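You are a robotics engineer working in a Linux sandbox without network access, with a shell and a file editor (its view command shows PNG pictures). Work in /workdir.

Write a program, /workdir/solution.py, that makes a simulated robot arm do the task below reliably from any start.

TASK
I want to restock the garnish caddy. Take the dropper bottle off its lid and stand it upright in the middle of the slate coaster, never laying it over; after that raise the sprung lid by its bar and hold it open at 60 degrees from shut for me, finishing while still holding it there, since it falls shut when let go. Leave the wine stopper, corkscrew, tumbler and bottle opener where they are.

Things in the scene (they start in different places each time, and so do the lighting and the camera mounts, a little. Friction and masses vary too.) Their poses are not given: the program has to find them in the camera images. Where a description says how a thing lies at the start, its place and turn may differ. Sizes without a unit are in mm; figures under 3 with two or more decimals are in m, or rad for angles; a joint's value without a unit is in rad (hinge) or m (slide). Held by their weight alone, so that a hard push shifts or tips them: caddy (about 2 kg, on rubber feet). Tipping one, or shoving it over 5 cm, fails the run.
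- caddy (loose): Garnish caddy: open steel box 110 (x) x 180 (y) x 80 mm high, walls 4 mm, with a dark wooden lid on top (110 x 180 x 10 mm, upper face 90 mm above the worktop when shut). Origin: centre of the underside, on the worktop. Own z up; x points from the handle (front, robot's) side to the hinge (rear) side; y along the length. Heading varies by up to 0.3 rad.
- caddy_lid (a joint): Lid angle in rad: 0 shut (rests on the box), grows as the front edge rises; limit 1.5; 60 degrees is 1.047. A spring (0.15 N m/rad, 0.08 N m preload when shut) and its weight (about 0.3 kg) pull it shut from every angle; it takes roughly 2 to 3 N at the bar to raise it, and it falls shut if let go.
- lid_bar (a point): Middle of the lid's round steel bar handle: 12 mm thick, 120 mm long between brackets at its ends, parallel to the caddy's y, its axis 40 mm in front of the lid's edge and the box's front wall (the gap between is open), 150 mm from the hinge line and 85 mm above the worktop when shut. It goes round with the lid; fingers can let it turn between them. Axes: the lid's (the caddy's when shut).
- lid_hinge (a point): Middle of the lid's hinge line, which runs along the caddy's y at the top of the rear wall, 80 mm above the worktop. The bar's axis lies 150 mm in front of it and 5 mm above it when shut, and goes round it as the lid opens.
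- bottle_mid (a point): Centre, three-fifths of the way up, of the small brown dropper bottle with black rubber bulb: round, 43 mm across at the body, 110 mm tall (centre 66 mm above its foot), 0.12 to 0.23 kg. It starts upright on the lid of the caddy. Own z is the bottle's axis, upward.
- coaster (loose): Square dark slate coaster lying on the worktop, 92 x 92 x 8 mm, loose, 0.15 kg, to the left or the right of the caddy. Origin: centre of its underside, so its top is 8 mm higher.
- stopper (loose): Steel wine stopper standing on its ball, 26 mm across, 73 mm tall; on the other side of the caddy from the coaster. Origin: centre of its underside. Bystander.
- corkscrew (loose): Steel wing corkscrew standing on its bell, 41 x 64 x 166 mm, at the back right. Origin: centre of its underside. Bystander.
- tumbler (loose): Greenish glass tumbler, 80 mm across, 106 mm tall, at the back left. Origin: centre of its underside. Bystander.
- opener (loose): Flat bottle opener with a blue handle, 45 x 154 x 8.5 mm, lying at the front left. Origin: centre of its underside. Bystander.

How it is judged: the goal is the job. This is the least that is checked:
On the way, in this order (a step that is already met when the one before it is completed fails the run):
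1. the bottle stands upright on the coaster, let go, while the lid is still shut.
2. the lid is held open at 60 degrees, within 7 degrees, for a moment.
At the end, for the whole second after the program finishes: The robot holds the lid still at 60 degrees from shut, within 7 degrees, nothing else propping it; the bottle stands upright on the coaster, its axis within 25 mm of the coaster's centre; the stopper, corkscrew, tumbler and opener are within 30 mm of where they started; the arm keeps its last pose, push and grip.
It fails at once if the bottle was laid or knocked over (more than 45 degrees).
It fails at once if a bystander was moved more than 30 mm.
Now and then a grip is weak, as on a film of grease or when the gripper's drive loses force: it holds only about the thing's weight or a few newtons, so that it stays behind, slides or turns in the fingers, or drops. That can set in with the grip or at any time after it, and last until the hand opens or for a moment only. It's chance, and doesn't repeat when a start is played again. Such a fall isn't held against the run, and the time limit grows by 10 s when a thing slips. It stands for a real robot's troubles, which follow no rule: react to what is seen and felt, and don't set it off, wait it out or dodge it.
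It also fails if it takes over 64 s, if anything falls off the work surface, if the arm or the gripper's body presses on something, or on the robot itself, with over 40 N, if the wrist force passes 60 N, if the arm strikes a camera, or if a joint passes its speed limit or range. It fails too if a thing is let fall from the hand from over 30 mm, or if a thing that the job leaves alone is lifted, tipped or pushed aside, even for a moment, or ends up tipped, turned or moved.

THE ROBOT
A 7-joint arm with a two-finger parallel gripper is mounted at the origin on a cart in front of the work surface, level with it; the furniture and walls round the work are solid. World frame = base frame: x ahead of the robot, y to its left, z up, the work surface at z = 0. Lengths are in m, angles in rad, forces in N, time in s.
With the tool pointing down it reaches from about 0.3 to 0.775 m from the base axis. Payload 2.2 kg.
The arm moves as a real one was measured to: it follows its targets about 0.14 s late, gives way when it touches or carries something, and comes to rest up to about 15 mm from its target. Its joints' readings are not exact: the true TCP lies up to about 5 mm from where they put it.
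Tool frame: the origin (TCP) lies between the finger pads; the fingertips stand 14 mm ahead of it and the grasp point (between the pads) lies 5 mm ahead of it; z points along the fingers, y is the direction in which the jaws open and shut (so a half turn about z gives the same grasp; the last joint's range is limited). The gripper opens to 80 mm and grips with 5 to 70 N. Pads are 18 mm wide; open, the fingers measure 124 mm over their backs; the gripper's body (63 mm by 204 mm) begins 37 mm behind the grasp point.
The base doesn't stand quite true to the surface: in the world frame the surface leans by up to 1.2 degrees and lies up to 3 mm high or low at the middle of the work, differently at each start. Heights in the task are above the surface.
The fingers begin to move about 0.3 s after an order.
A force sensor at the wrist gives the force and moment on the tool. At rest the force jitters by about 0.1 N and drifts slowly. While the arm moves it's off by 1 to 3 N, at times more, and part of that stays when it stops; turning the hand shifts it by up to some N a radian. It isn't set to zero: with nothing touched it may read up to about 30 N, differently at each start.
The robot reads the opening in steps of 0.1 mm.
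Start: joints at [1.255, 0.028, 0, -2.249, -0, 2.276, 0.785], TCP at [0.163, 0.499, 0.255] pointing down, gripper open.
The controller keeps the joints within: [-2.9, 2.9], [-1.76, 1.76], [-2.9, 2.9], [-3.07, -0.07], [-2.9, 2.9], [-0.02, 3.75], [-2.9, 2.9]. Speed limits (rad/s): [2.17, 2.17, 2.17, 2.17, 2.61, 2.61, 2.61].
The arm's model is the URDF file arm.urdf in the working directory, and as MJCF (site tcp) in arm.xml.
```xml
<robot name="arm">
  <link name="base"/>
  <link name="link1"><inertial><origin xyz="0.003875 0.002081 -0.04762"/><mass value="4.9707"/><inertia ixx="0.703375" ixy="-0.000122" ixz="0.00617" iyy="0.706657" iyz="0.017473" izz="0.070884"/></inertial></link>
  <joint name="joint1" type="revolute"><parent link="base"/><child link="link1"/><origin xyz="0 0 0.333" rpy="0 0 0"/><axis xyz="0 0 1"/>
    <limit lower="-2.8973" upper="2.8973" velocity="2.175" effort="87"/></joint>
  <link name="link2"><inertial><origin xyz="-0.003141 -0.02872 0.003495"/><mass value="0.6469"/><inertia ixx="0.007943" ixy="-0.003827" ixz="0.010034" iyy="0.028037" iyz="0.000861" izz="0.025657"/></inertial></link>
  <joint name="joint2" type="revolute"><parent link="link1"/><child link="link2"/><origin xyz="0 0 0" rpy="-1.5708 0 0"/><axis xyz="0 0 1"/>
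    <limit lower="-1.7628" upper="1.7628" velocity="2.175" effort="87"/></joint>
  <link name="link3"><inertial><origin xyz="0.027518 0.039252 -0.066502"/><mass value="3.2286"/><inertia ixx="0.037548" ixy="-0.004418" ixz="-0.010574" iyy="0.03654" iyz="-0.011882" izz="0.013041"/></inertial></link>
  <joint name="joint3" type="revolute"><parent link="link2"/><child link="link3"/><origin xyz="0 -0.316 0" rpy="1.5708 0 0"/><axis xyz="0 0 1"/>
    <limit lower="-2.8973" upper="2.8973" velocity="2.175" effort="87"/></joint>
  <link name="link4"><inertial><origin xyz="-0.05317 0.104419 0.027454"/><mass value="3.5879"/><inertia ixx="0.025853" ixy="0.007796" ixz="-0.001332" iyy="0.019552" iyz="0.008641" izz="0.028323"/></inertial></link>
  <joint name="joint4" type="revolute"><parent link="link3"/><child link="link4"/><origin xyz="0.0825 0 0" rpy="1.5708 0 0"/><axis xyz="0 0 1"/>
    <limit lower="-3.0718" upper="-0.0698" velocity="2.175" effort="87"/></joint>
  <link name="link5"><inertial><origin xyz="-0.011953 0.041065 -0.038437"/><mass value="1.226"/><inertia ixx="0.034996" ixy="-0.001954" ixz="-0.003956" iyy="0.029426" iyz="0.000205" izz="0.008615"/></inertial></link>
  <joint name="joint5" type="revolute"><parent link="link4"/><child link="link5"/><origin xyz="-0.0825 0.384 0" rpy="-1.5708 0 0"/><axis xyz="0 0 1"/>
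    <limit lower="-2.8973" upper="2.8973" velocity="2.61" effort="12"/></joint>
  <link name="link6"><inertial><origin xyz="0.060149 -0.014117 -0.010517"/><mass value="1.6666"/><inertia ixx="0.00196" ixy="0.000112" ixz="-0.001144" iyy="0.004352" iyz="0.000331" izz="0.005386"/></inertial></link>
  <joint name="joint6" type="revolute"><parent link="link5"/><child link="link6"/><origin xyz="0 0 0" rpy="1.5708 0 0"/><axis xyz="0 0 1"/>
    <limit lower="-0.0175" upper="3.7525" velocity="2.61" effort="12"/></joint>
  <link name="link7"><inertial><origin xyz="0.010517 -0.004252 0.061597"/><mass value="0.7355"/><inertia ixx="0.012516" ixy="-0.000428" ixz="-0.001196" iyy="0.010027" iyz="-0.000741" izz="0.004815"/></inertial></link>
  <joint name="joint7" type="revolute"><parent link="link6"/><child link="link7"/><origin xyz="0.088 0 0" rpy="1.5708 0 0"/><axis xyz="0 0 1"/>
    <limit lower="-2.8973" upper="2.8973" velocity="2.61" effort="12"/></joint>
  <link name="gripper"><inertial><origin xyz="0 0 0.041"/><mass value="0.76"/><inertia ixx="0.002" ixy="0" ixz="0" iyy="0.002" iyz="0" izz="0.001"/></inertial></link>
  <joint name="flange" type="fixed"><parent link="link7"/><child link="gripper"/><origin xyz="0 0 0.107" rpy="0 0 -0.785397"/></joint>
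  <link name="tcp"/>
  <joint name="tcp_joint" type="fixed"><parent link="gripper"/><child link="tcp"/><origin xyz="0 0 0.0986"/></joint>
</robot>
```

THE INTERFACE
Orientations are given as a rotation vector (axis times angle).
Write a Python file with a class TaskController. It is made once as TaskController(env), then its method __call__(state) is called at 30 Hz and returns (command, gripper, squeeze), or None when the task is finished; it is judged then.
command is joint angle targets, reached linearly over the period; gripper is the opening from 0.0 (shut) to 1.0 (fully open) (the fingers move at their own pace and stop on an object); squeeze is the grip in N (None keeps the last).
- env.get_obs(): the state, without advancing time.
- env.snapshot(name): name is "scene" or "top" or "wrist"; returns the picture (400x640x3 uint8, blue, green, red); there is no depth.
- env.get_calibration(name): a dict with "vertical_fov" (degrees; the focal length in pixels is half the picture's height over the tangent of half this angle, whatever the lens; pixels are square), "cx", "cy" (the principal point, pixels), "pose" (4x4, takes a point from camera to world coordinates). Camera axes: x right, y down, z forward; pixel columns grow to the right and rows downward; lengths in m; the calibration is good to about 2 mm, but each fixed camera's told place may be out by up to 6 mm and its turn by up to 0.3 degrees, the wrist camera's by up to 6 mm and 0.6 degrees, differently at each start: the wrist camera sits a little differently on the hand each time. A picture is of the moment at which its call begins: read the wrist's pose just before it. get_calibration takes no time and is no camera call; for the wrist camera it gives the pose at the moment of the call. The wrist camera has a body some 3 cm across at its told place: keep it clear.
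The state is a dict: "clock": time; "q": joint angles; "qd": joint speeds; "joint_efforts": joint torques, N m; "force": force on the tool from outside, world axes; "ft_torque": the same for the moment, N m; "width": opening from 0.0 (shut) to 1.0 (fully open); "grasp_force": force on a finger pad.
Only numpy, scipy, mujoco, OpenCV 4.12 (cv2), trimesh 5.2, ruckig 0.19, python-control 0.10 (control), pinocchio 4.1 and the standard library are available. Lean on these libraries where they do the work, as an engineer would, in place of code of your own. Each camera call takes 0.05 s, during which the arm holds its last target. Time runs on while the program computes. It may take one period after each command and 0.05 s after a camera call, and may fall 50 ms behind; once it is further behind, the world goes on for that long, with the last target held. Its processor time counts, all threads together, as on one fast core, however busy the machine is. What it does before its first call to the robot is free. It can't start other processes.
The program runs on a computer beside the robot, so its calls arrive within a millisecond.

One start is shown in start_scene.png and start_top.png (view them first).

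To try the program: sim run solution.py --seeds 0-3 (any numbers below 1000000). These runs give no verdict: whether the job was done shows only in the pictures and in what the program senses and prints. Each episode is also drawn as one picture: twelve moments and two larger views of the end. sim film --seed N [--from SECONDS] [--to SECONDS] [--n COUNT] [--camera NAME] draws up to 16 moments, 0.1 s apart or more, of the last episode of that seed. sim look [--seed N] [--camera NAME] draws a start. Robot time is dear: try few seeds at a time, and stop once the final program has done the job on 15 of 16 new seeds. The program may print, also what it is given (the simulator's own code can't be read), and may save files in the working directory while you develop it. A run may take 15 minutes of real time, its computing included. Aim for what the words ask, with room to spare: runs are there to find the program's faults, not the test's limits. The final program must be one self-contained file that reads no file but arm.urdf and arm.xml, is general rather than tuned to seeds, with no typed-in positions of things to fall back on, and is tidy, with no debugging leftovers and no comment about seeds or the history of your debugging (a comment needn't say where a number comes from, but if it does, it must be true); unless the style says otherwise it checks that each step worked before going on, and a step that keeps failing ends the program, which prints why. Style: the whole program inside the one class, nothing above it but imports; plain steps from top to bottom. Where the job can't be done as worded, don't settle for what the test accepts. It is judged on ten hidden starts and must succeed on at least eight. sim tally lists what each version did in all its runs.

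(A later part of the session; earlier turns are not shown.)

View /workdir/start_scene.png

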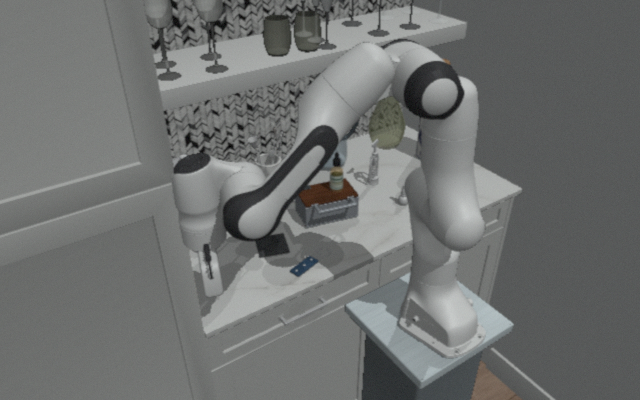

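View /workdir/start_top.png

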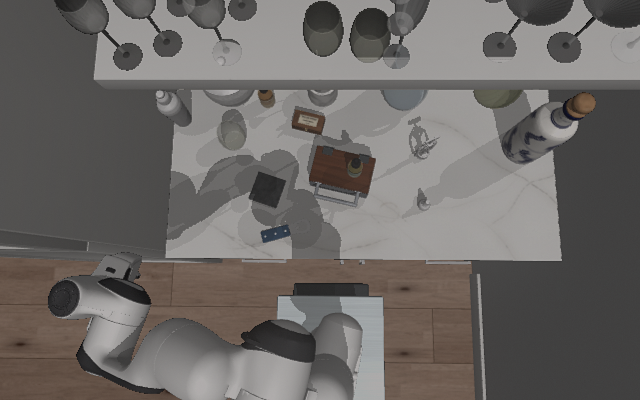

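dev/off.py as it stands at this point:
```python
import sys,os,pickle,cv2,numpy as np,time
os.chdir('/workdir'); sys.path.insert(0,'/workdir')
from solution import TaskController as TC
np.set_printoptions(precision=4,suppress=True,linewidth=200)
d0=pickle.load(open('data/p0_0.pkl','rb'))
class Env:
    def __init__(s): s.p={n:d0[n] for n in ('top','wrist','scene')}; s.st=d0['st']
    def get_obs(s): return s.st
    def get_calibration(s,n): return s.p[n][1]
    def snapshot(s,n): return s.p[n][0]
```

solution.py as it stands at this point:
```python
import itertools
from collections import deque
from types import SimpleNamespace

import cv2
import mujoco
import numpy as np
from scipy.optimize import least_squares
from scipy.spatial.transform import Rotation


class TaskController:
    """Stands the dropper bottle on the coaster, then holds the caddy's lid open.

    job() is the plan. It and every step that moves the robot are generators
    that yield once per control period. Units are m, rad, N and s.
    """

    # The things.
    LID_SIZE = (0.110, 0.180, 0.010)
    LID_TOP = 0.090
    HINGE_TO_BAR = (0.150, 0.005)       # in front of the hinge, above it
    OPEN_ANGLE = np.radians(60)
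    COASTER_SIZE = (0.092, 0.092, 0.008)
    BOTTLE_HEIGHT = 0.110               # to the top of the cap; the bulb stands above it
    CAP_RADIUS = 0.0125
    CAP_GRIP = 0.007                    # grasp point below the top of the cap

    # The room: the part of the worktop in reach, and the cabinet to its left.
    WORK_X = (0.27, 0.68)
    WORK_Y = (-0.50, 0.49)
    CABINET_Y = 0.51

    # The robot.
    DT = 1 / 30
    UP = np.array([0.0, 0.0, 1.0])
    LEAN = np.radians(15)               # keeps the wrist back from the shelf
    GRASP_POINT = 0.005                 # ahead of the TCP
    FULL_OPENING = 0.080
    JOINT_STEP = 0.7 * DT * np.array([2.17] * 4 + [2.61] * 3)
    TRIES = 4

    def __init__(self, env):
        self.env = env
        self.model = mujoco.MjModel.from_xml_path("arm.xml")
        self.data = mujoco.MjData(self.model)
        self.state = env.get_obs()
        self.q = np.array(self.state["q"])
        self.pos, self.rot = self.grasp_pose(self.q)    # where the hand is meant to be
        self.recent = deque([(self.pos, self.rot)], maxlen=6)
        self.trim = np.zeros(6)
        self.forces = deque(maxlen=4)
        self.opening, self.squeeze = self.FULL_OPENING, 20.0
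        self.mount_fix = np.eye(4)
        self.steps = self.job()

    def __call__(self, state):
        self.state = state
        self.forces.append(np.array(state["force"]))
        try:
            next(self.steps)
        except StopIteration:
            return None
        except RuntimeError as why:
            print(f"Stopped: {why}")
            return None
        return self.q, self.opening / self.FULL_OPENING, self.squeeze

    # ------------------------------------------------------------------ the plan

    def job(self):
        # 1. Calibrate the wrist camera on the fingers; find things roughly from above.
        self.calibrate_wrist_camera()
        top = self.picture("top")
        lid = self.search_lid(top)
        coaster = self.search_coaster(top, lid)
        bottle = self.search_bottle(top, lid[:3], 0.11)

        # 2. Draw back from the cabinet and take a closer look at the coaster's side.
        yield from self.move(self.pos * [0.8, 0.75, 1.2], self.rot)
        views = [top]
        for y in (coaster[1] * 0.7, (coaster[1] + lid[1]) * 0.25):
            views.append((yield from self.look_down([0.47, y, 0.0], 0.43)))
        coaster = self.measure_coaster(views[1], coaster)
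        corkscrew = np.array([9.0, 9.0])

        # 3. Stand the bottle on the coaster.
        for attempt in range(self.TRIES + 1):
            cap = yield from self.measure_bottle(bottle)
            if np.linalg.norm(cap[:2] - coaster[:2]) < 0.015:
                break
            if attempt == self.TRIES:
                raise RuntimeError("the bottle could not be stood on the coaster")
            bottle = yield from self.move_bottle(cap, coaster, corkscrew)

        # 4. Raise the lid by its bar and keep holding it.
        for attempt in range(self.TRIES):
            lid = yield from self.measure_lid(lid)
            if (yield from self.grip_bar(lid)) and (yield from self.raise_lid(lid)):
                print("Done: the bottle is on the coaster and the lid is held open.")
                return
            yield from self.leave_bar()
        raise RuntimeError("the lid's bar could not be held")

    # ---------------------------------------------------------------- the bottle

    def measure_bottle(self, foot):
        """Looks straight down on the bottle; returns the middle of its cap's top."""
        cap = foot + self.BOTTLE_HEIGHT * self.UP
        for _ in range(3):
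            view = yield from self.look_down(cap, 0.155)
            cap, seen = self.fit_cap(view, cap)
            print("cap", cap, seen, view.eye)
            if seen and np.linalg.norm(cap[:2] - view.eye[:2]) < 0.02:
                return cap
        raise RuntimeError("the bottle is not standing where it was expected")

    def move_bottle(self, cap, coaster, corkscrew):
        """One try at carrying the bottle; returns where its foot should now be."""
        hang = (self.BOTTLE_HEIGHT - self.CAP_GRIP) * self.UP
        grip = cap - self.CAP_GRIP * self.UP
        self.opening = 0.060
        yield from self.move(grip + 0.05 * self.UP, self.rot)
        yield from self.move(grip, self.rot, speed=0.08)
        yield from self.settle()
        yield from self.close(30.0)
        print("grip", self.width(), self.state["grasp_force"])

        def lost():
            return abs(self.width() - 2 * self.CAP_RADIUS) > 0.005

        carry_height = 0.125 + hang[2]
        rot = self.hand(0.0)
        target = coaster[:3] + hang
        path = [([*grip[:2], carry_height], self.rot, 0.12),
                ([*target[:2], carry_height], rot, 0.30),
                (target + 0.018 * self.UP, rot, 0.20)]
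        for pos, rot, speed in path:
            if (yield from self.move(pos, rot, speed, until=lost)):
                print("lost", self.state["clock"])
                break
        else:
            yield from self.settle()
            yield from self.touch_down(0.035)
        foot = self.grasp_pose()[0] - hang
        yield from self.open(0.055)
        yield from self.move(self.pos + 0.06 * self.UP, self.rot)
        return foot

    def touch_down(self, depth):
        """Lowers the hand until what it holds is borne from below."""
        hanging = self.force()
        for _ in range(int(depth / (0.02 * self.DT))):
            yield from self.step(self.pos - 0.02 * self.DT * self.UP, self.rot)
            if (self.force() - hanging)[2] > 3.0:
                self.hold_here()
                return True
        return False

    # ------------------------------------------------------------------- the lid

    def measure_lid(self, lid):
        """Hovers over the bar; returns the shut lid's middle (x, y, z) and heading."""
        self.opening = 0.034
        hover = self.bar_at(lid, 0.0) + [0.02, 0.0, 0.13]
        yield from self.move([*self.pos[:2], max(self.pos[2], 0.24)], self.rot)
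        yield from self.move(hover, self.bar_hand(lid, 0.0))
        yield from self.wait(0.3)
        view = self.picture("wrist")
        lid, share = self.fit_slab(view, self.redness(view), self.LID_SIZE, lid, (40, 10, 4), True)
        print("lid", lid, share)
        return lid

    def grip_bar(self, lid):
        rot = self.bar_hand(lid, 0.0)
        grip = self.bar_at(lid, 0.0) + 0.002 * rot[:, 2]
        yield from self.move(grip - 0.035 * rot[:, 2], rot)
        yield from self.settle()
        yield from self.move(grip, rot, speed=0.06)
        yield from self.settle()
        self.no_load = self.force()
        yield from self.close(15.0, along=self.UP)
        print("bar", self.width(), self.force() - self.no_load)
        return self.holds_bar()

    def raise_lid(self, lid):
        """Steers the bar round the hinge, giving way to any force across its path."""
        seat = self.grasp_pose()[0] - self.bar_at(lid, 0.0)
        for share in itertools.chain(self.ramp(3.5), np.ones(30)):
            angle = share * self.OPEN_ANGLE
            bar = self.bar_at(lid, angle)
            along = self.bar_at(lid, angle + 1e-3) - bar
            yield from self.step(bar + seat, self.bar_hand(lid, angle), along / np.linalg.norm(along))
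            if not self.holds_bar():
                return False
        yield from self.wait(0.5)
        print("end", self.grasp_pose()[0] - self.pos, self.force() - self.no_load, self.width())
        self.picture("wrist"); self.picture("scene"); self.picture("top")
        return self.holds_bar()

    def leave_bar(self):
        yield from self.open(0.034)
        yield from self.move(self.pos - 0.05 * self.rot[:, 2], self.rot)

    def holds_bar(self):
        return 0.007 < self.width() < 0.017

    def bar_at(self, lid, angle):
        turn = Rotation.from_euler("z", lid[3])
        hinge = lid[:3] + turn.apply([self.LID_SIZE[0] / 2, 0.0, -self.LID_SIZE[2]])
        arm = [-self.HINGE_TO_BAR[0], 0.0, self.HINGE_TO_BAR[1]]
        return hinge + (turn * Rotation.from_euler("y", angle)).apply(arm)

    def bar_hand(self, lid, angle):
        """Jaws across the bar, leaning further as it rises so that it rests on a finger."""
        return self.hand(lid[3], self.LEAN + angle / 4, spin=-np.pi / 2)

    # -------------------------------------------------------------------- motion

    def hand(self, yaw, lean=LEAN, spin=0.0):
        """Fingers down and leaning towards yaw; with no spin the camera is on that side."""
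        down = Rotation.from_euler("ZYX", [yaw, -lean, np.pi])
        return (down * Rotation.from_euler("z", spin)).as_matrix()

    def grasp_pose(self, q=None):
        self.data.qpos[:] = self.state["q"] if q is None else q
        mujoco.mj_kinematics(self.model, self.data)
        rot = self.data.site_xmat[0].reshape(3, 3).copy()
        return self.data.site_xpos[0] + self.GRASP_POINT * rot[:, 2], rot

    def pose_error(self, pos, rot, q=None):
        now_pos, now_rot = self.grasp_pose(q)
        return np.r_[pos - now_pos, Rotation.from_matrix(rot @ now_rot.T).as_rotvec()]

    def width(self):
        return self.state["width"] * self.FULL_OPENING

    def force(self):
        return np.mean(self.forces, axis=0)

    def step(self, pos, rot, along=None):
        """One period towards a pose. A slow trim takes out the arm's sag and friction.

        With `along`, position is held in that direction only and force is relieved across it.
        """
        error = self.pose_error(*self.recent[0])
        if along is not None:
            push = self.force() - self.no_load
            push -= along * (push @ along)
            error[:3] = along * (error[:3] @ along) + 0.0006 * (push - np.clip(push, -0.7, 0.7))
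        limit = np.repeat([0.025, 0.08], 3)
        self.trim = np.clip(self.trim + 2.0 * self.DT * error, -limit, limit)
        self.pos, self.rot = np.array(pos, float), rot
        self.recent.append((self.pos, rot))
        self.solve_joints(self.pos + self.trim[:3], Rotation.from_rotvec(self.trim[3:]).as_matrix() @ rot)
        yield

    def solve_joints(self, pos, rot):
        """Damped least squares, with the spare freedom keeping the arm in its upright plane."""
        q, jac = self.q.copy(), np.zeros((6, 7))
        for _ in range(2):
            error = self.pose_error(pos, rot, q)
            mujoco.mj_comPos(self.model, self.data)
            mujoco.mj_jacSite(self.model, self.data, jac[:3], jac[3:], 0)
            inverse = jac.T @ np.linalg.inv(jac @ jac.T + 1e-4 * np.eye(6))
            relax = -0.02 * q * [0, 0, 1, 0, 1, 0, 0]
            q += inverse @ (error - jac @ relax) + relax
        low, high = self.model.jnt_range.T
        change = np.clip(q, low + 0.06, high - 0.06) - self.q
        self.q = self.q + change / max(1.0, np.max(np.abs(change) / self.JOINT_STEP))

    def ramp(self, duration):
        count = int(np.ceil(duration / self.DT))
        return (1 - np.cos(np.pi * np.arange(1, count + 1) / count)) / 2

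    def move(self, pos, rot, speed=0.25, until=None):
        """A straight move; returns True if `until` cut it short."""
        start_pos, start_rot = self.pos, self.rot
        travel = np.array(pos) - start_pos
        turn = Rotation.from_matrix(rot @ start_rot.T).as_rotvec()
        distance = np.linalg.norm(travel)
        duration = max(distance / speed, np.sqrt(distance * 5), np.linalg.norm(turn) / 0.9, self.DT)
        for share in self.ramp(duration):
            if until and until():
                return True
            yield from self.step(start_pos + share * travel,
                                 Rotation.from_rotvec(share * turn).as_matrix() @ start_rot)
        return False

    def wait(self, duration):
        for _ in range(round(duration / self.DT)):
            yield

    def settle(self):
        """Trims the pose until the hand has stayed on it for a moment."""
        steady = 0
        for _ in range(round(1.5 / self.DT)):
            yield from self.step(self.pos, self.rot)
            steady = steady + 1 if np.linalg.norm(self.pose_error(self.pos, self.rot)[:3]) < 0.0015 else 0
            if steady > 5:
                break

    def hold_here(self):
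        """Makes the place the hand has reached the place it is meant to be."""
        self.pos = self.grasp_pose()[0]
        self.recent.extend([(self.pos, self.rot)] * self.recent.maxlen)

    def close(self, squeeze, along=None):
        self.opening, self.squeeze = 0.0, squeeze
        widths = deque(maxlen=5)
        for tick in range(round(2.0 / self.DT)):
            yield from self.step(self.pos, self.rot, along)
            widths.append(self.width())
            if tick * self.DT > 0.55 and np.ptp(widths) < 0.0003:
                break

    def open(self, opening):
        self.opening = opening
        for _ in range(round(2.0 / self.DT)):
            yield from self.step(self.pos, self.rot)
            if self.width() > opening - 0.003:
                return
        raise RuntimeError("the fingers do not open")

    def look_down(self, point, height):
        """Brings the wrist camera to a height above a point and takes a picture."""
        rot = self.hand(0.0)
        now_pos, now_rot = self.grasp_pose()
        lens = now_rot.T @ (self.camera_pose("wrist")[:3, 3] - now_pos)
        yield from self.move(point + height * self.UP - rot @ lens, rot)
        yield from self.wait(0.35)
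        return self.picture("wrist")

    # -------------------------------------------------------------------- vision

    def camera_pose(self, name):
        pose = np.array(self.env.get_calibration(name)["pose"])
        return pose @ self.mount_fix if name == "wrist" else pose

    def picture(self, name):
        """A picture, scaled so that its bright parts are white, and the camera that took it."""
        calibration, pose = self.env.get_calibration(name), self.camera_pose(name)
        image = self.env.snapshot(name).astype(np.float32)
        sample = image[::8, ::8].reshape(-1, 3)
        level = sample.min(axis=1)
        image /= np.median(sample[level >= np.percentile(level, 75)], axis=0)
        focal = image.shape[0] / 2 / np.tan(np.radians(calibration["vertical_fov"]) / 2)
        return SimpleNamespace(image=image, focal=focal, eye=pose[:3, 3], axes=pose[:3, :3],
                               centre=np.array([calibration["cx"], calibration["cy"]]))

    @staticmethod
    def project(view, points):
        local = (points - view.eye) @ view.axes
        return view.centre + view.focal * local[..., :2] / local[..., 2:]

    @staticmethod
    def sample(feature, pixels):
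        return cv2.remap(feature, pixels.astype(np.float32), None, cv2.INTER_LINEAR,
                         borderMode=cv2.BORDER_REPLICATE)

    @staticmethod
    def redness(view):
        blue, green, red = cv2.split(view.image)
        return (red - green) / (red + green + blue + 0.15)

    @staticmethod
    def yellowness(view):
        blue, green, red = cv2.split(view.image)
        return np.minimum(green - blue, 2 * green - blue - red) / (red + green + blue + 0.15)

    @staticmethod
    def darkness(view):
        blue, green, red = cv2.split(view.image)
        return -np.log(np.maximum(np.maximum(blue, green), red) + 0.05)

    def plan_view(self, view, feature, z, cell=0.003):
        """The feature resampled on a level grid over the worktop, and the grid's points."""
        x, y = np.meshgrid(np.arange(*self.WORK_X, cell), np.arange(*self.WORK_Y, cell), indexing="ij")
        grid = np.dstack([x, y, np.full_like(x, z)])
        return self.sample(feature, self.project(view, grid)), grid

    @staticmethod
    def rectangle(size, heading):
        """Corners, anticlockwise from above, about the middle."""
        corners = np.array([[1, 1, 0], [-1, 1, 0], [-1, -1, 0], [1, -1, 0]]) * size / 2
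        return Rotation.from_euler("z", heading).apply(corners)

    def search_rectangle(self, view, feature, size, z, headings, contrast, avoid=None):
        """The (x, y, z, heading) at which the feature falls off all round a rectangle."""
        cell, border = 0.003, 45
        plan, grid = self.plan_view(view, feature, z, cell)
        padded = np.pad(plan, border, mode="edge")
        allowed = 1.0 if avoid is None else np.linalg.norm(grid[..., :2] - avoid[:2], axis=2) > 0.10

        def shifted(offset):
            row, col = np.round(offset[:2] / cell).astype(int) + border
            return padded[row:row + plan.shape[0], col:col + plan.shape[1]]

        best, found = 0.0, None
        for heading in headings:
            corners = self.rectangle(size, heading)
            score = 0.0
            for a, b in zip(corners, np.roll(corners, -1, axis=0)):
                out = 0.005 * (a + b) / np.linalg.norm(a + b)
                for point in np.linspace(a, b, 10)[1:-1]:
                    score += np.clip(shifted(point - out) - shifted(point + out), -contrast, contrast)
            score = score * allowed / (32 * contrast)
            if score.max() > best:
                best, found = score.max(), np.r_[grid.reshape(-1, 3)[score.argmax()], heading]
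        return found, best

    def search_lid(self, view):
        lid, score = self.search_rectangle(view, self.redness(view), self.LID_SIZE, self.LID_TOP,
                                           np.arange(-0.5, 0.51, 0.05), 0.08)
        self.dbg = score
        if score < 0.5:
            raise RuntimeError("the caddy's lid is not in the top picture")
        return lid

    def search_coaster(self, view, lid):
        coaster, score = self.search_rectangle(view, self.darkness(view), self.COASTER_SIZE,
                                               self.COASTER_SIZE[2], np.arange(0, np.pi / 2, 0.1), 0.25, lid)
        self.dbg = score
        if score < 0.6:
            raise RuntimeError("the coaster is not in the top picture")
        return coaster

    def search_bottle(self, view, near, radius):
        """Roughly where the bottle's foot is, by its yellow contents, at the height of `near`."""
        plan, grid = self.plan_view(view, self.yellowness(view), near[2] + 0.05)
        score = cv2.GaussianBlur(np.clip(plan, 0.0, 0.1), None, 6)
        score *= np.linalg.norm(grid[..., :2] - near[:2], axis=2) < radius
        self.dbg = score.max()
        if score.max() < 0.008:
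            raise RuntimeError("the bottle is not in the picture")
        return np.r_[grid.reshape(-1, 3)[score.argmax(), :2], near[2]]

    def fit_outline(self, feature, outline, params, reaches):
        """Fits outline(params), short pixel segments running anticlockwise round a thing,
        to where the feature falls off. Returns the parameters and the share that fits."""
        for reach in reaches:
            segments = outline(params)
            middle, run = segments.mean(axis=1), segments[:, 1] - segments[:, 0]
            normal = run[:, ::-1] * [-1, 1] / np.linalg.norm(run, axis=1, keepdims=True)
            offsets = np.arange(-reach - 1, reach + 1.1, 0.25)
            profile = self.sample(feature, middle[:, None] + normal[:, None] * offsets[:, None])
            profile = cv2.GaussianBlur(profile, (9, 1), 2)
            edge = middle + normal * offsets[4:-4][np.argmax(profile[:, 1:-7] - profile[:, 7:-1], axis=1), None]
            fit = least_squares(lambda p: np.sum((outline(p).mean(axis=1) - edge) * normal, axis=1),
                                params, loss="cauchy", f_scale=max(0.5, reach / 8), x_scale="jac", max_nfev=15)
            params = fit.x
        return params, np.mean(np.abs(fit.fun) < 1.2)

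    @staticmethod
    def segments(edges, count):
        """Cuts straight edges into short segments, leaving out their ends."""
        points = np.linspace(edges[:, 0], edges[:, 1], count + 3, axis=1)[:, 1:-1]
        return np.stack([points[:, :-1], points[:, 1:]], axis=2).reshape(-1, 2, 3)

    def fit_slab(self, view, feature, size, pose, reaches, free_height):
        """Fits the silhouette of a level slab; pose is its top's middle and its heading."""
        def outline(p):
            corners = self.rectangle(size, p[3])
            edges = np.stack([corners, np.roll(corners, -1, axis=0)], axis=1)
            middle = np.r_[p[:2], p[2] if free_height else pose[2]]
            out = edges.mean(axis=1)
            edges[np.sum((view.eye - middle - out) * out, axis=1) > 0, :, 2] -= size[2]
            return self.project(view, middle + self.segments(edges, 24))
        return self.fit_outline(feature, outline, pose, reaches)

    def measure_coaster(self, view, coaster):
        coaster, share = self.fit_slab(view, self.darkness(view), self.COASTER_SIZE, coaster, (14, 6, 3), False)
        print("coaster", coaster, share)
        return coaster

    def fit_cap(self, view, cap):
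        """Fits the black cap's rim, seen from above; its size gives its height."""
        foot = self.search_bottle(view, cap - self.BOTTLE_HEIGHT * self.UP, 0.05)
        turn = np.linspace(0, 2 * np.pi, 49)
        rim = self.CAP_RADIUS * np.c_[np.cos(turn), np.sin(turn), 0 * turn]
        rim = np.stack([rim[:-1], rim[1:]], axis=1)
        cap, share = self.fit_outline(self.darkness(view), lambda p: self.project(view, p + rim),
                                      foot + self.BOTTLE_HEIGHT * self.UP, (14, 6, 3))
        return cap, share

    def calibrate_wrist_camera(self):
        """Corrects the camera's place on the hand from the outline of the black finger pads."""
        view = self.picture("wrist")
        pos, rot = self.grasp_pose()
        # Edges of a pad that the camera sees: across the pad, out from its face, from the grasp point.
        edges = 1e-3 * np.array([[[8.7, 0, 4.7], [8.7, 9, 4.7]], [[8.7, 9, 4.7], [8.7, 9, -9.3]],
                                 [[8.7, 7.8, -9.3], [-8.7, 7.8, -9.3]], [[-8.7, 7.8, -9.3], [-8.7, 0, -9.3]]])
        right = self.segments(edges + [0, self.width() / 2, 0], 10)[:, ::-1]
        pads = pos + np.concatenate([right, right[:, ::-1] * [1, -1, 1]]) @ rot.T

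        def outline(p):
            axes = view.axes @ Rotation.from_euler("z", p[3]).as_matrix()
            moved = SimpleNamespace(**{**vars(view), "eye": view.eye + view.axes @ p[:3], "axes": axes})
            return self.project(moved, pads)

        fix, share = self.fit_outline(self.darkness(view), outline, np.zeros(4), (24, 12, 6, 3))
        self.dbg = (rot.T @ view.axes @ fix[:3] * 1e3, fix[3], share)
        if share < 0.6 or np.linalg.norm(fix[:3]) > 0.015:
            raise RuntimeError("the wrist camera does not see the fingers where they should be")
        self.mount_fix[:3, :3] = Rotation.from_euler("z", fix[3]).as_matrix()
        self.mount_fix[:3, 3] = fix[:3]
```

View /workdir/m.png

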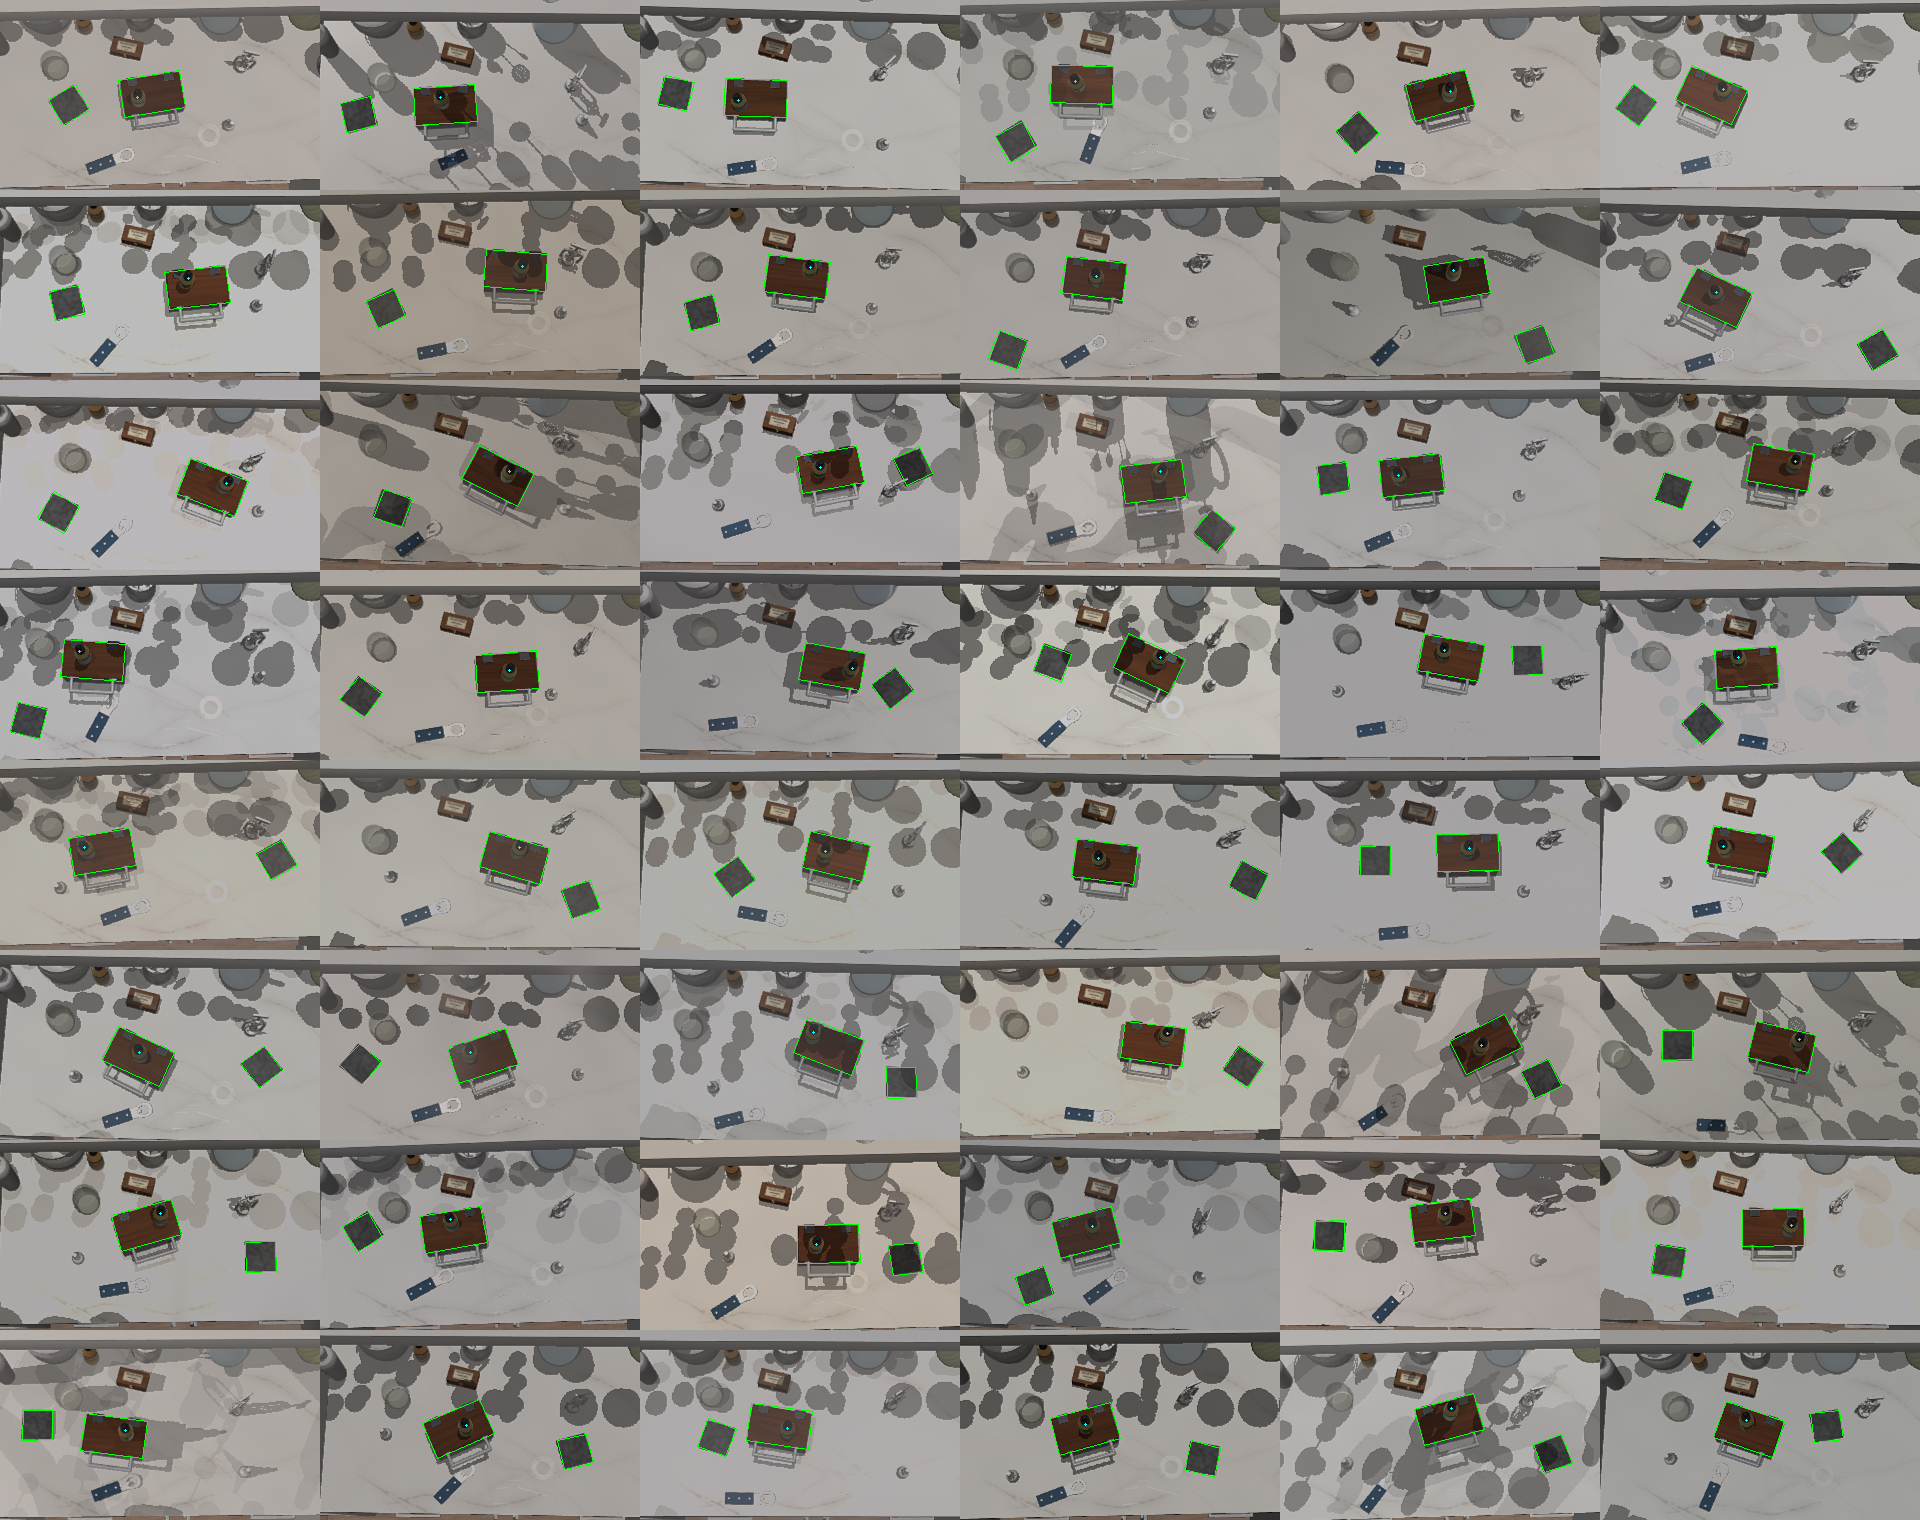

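```bash
cd /workdir/dev; cat > t7.py <<'E'
from off import *
out=[]
class C(TC):
    def fit_outline(s,f,o,p,r):
        a,b=TC.fit_outline(s,f,o,p,r); s.o=o(a).mean(1); s.o0=o(p).mean(1); s.f=f; return a,b
def draw(im,c,box,k):
    u,v,w,h=box; im=cv2.resize(cv2.convertScaleAbs(im[v:v+h,u:u+w],alpha=1.8),None,fx=k,fy=k,interpolation=cv2.INTER_NEAREST)
    for P,col in((c.o0,(0,0,255)),(c.o,(0,255,0))):
        for p in P: cv2.circle(im,tuple(((p-[u,v]+.5)*k).astype(int)),1,col,-1)
    return im
e=Env()
for s in (15,16,18):
    im=cv2.imread(f'looks/wrist_{s}.png');e.p['wrist']=(im,d0['wrist'][1]); c=C(e)
    try: c.calibrate_wrist_camera()
    except RuntimeError as x: print(x)
    out.append(draw(im,c,(90,280,400,110),3))
l,p=pickle.load(open('data/p1_1.pkl','rb'))
e=Env();c=C(e);c.calibrate_wrist_camera();o=[]
for i,x in enumerate([x for x in p if x[0]=='wrist']):
    e.p['wrist']=x[1:3]; v=c.picture('wrist')
    if i in(1,2): print(c.fit_cap(v,np.array([.535,.05,.2])),v.eye); o.append(draw(x[1],c,(270,30 if i==1 else 115,100,100),6))
cv2.imwrite('m.png',np.vstack(out+[np.hstack(o)]))
E
python3 t7.py
```

View /workdir/m.png

```text
the wrist camera does not see the fingers where they should be
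(array([0.5343, 0.0427, 0.2111]), np.float64(0.6041666666666666)) [0.4839 0.0442 0.4039]
(array([0.5462, 0.0426, 0.2177]), np.float64(0.5)) [0.5615 0.0426 0.3398]
```

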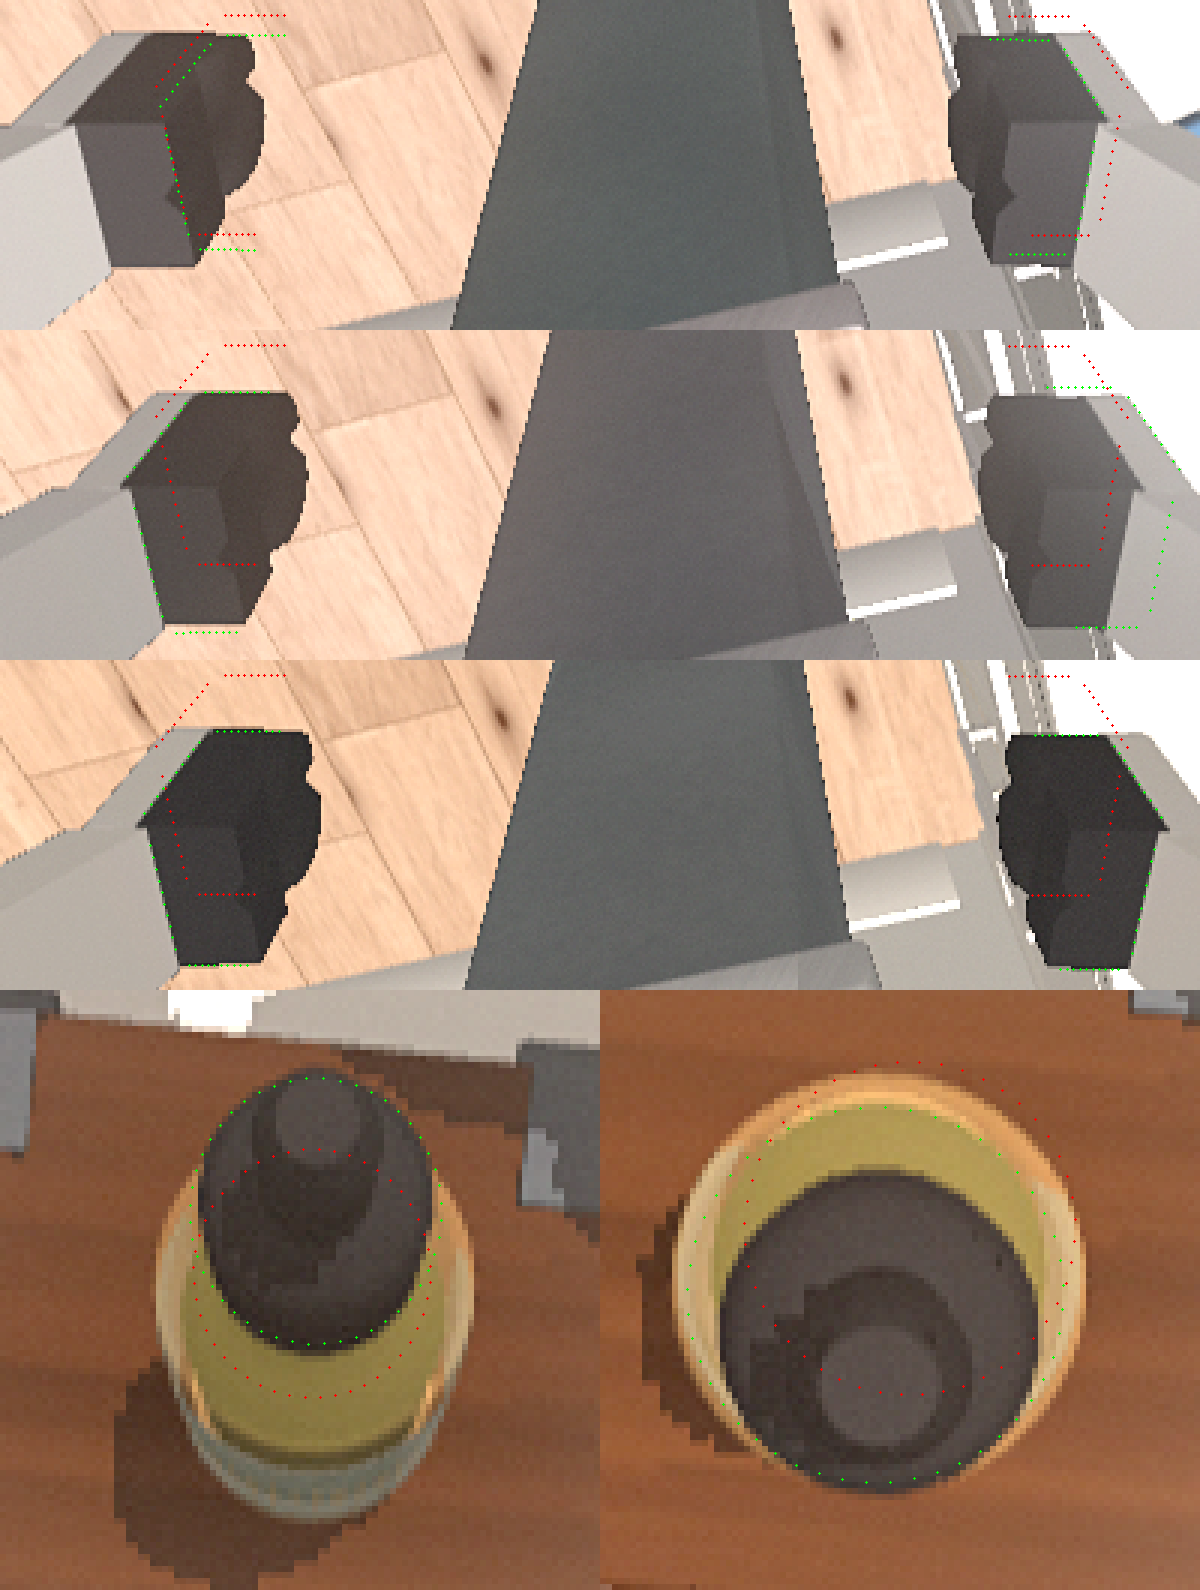

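```bash
cd /workdir; python3 - <<'E'
s=open('solution.py').read()
i=s.index('    def fit_outline(')
s=s[:i]+'''    @staticmethod
    def segments(edges, count):
        """Cuts straight edges into short segments, leaving out their ends."""
        points = np.linspace(edges[:, 0], edges[:, 1], count + 3, axis=1)[:, 1:-1]
        return np.stack([points[:, :-1], points[:, 1:]], axis=2).reshape(-1, 2, 3)

    def fit_outline(self, view, feature, outline, start, span, free):
        """Fits outline(params), segments running anticlockwise round a thing, to where the
        feature falls off. The params are x, y, z and a turn: `span` is how far to search in
        x, y and z, `free` lists those to refine. Returns them and the share that fits."""
        def locate(params):
            ends = self.project(view, outline(params))
            run = ends[:, 1] - ends[:, 0]
            return ends.mean(axis=1), run[:, ::-1] * [-1, 1] / np.linalg.norm(run, axis=1, keepdims=True)

        params = np.array(start, float)
        ticks = (np.arange(-half, half + 1e-6, 0.0015) for half in span)
        shifts = np.stack(np.meshgrid(*ticks), axis=-1).reshape(-1, 1, 3)
        pixels, normal = self.project(view, outline(params).mean(axis=1) + shifts), locate(params)[1]
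        drop = self.sample(feature, pixels - 3 * normal) - self.sample(feature, pixels + 3 * normal)
        params[:3] += shifts[np.clip(drop, -0.3, 0.3).sum(axis=1).argmax(), 0]

        def misfit(values):
            params[free] = values
            return np.sum((locate(params)[0] - edge) * normal, axis=1)

        for reach in (7, 4, 3):
            middle, normal = locate(params)
            offsets = np.arange(-reach - 1, reach + 1.1, 0.25)
            profile = self.sample(feature, middle[:, None] + normal[:, None] * offsets[:, None])
            profile = cv2.GaussianBlur(profile, (9, 1), 2)
            edge = middle + normal * offsets[4:-4][np.argmax(profile[:, 1:-7] - profile[:, 7:-1], axis=1), None]
            fit = least_squares(misfit, params[free], loss="cauchy", f_scale=reach / 5, x_scale="jac", max_nfev=15)
            params[free] = fit.x
        return params, np.mean(np.abs(fit.fun) < 1.5)

    def fit_prism(self, view, feature, corners, depth, start, free):
        """Fits the silhouette of an upright prism; start is its top's middle and its heading."""
        def outline(params):
            turned = Rotation.from_euler("z", params[3]).apply(corners)
            edges = np.stack([turned, np.roll(turned, -1, axis=0)], axis=1)
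            out = edges.mean(axis=1)
            edges[np.sum((view.eye - params[:3] - out) * out, axis=1) > 0, :, 2] -= depth
            return params[:3] + self.segments(edges, 80 // len(corners))
        return self.fit_outline(view, feature, outline, start, (0.027, 0.027, 0.0), free)

    def fit_lid(self, view, lid):
        lid, share = self.fit_prism(view, 4 * self.redness(view), self.rectangle(self.LID_SIZE),
                                    self.LID_SIZE[2], lid, [0, 1, 2, 3])
        print("lid", lid, share)
        return lid

    def fit_coaster(self, view, coaster):
        coaster, share = self.fit_prism(view, self.darkness(view), self.rectangle(self.COASTER_SIZE),
                                        self.COASTER_SIZE[2], coaster, [0, 1, 3])
        print("coaster", coaster, share)
        return coaster

    def fit_cap(self, view, cap):
        """Fits the black cap, seen from above against the bottle; its size gives its height."""
        turn = np.linspace(0, 2 * np.pi, 40, endpoint=False)
        rim = self.CAP_RADIUS * np.c_[np.cos(turn), np.sin(turn), 0 * turn]
        blackness = self.darkness(view) - 3 * (self.redness(view) + self.yellowness(view))
        cap, share = self.fit_prism(view, blackness, rim, 0.020, np.r_[cap, 0.0], [0, 1, 2])
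        return cap[:3], share

    def calibrate_wrist_camera(self):
        """Corrects the camera's place on the hand from the outline of the black finger pads."""
        view = self.picture("wrist")
        pos, rot = self.grasp_pose()
        # Edges of a pad that the camera sees: across the pad, out from its face, from the grasp point.
        edges = 1e-3 * np.array([[[8.7, 0, 4.7], [8.7, 9, 4.7]], [[8.7, 9, 4.7], [8.7, 9, -9.3]],
                                 [[8.7, 7.8, -9.3], [-8.7, 7.8, -9.3]], [[-8.7, 7.8, -9.3], [-8.7, 0, -9.3]]])
        right = self.segments(edges + [0, self.width() / 2, 0], 8)[:, ::-1]
        pads = pos - view.eye + np.concatenate([right, right[:, ::-1] * [1, -1, 1]]) @ rot.T

        def outline(params):
            roll = Rotation.from_rotvec(params[3] * view.axes[:, 2]).as_matrix()
            return view.eye + (pads + params[:3]) @ roll.T

        seen, share = self.fit_outline(view, self.darkness(view), outline, np.zeros(4), [0.0105] * 3, [0, 1, 2, 3])
        self.dbg = (-rot.T @ seen[:3] * 1e3, seen[3], share)
        print("mount", self.dbg)
        if share < 0.7:
            raise RuntimeError("the wrist camera does not see the fingers where they should be")
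        self.mount_fix[:3, :3] = Rotation.from_euler("z", -seen[3]).as_matrix()
        self.mount_fix[:3, 3] = -seen[:3] @ view.axes
'''
s=s.replace('def rectangle(size, heading):','def rectangle(size, heading=0.0):').replace('np.arange(-0.5, 0.51, 0.05)','np.arange(-0.7, 0.71, 0.05)')
s=s.replace('self.measure_coaster(views[1], coaster)','self.fit_coaster(views[1], coaster)\n        lid = self.fit_lid(views[2], lid)\n        bottle = self.search_bottle(views[2], lid[:3], 0.11)')
s=s.replace('''        bottle = self.search_bottle(top, lid[:3], 0.11)
''','')
s=s.replace('(coaster[1] * 0.7, (coaster[1] + lid[1]) * 0.25)','(coaster[1] * 0.75, lid[1])')
s=s.replace('''        view = self.picture("wrist")
        lid, share = self.fit_slab(view, self.redness(view), self.LID_SIZE, lid, (40, 10, 4), True)
        print("lid", lid, share)
        return lid
''','''        return self.fit_lid(self.picture("wrist"), lid)
''')
s=s.replace('if seen and np','if seen > 0.7 and np')
open('solution.py','w').write(s)
E
cat > dev/t6.py <<'E'
from off import *
e=Env(); A=[]
for s in range(10,26):
    e.p['wrist']=(cv2.imread(f'looks/wrist_{s}.png'),d0['wrist'][1]); c=TC(e); t=time.process_time()
    try: c.calibrate_wrist_camera()
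    except RuntimeError as x: print(x)
    A.append(c.dbg[0])
print(np.mean(A,0),np.std(A,0),time.process_time()-t)
l,p=pickle.load(open('data/p1_1.pkl','rb'))
e=Env();c=TC(e);c.calibrate_wrist_camera()
for i,x in enumerate([x for x in p if x[0]=='wrist']):
    e.p['wrist']=x[1:3]; v=c.picture('wrist')
    c.fit_lid(v,np.array([.536,.061,.09,-.1]))
    if i in(1,2): print(c.fit_cap(v,np.array([.535,.05,.2])))
    if i<3: c.fit_coaster(v,np.array([.4815,.344,.008,.75]))
E
cat > dev/mk.sh <<'E'
#!/bin/bash
# builds dev/logged.py: the solution plus logging of states and pictures
cd /workdir
sed 's/^class TaskController:/class Base:/' solution.py > dev/logged.py
cat >> dev/logged.py <<'F'


import pickle, os
np.set_printoptions(precision=4, suppress=True, linewidth=200)
class Rec:
    def __init__(s, env): s.env = env; s.pics = []
    def get_obs(s): return s.env.get_obs()
    def get_calibration(s, n): return s.env.get_calibration(n)
    def snapshot(s, n):
        c = s.env.get_calibration(n); st = s.env.get_obs(); im = s.env.snapshot(n); s.pics.append((n, im, c, st)); return im
class TaskController(Base):
    def __init__(s, env):
        s.log = []; Base.__init__(s, Rec(env)); s.name = 'data/r_%03d.pkl' % len([f for f in os.listdir('data') if f[0] == 'r']); open(s.name, 'w'); print(s.name)
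    def __call__(s, st):
        r = Base.__call__(s, st)
        s.log.append((st, s.q.copy(), s.pos.copy(), s.grasp_pose()[0], s.trim.copy(), s.opening))
        if r is None or len(s.log) % 300 == 0: pickle.dump((s.log, s.env.pics), open(s.name, 'wb'))
        return r
F
E
chmod +x dev/mk.sh; cd dev; OMP_NUM_THREADS=1 python3 t6.py
```

```text
mount (array([ 3.9543,  3.3707, -1.235 ]), np.float64(-0.0043173014348258185), np.float64(1.0))
mount (array([ 5.036 , -2.123 , -0.3587]), np.float64(0.005873170067873871), np.float64(1.0))
mount (array([-1.8672, -0.1553,  5.0608]), np.float64(0.0007124932801407651), np.float64(1.0))
mount (array([ 0.5439, -3.4612,  4.0165]), np.float64(0.005115119169320883), np.float64(1.0))
mount (array([ 2.8079, -1.874 ,  2.6519]), np.float64(-0.0016824815536317641), np.float64(1.0))
mount (array([-1.2254,  4.852 ,  5.1245]), np.float64(-0.0006754106632253123), np.float64(1.0))
mount (array([3.0753, 0.5158, 4.7519]), np.float64(0.0034764892185384986), np.float64(1.0))
mount (array([-3.2901,  0.4098,  4.9783]), np.float64(0.007942925174405853), np.float64(1.0))
mount (array([ 3.4222, -1.5145,  5.6962]), np.float64(0.00434666851859214), np.float64(1.0))
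mount (array([2.0418, 2.3506, 1.5539]), np.float64(0.006597072481438653), np.float64(1.0))
mount (array([-0.2764, -0.6096,  3.7251]), np.float64(-0.003991685286069039), np.float64(1.0))
mount (array([-1.4657, -0.5154,  2.754 ]), np.float64(0.002906504701837349), np.float64(0.984375))
mount (array([ 2.805 , -0.9291, -0.4576]), np.float64(-0.004381168386034624), np.float64(1.0))
mount (array([ 1.1483, -1.1511,  6.3017]), np.float64(0.005969601418488544), np.float64(1.0))
mount (array([-3.8741,  4.1713, -0.8442]), np.float64(-0.005013447247216501), np.float64(1.0))
mount (array([2.9199, 3.4051, 2.1285]), np.float64(-0.006934554060196771), np.float64(1.0))
[0.9847 0.4214 2.8655] [2.6192 2.4    2.426 ] 0.03826140500000008
mount (array([2.4768, 3.688 , 2.4773]), np.float64(-0.0038182024157716915), np.float64(1.0))
lid [ 0.5423  0.0488  0.0829 -0.1005] 0.7125
coaster [0.4863 0.3308 0.008  0.7215] 0.7125
lid [ 0.5402  0.0521  0.0829 -0.1087] 0.975
(array([0.5401, 0.0426, 0.1951]), np.float64(1.0))
coaster [0.485  0.3309 0.008  0.719 ] 0.8625
lid [ 0.5402  0.0518  0.0844 -0.1081] 1.0
(array([0.5399, 0.0425, 0.195 ]), np.float64(1.0))
coaster [0.4861 0.3312 0.008  0.7031] 0.9
lid [ 0.543   0.053   0.0834 -0.1056] 0.7125
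lid [ 0.542   0.0534  0.0841 -0.1038] 0.7875
lid [ 0.5457  0.0531  0.085  -0.1084] 0.8125
lid [ 0.5457  0.0531  0.0847 -0.1057] 0.8375
```

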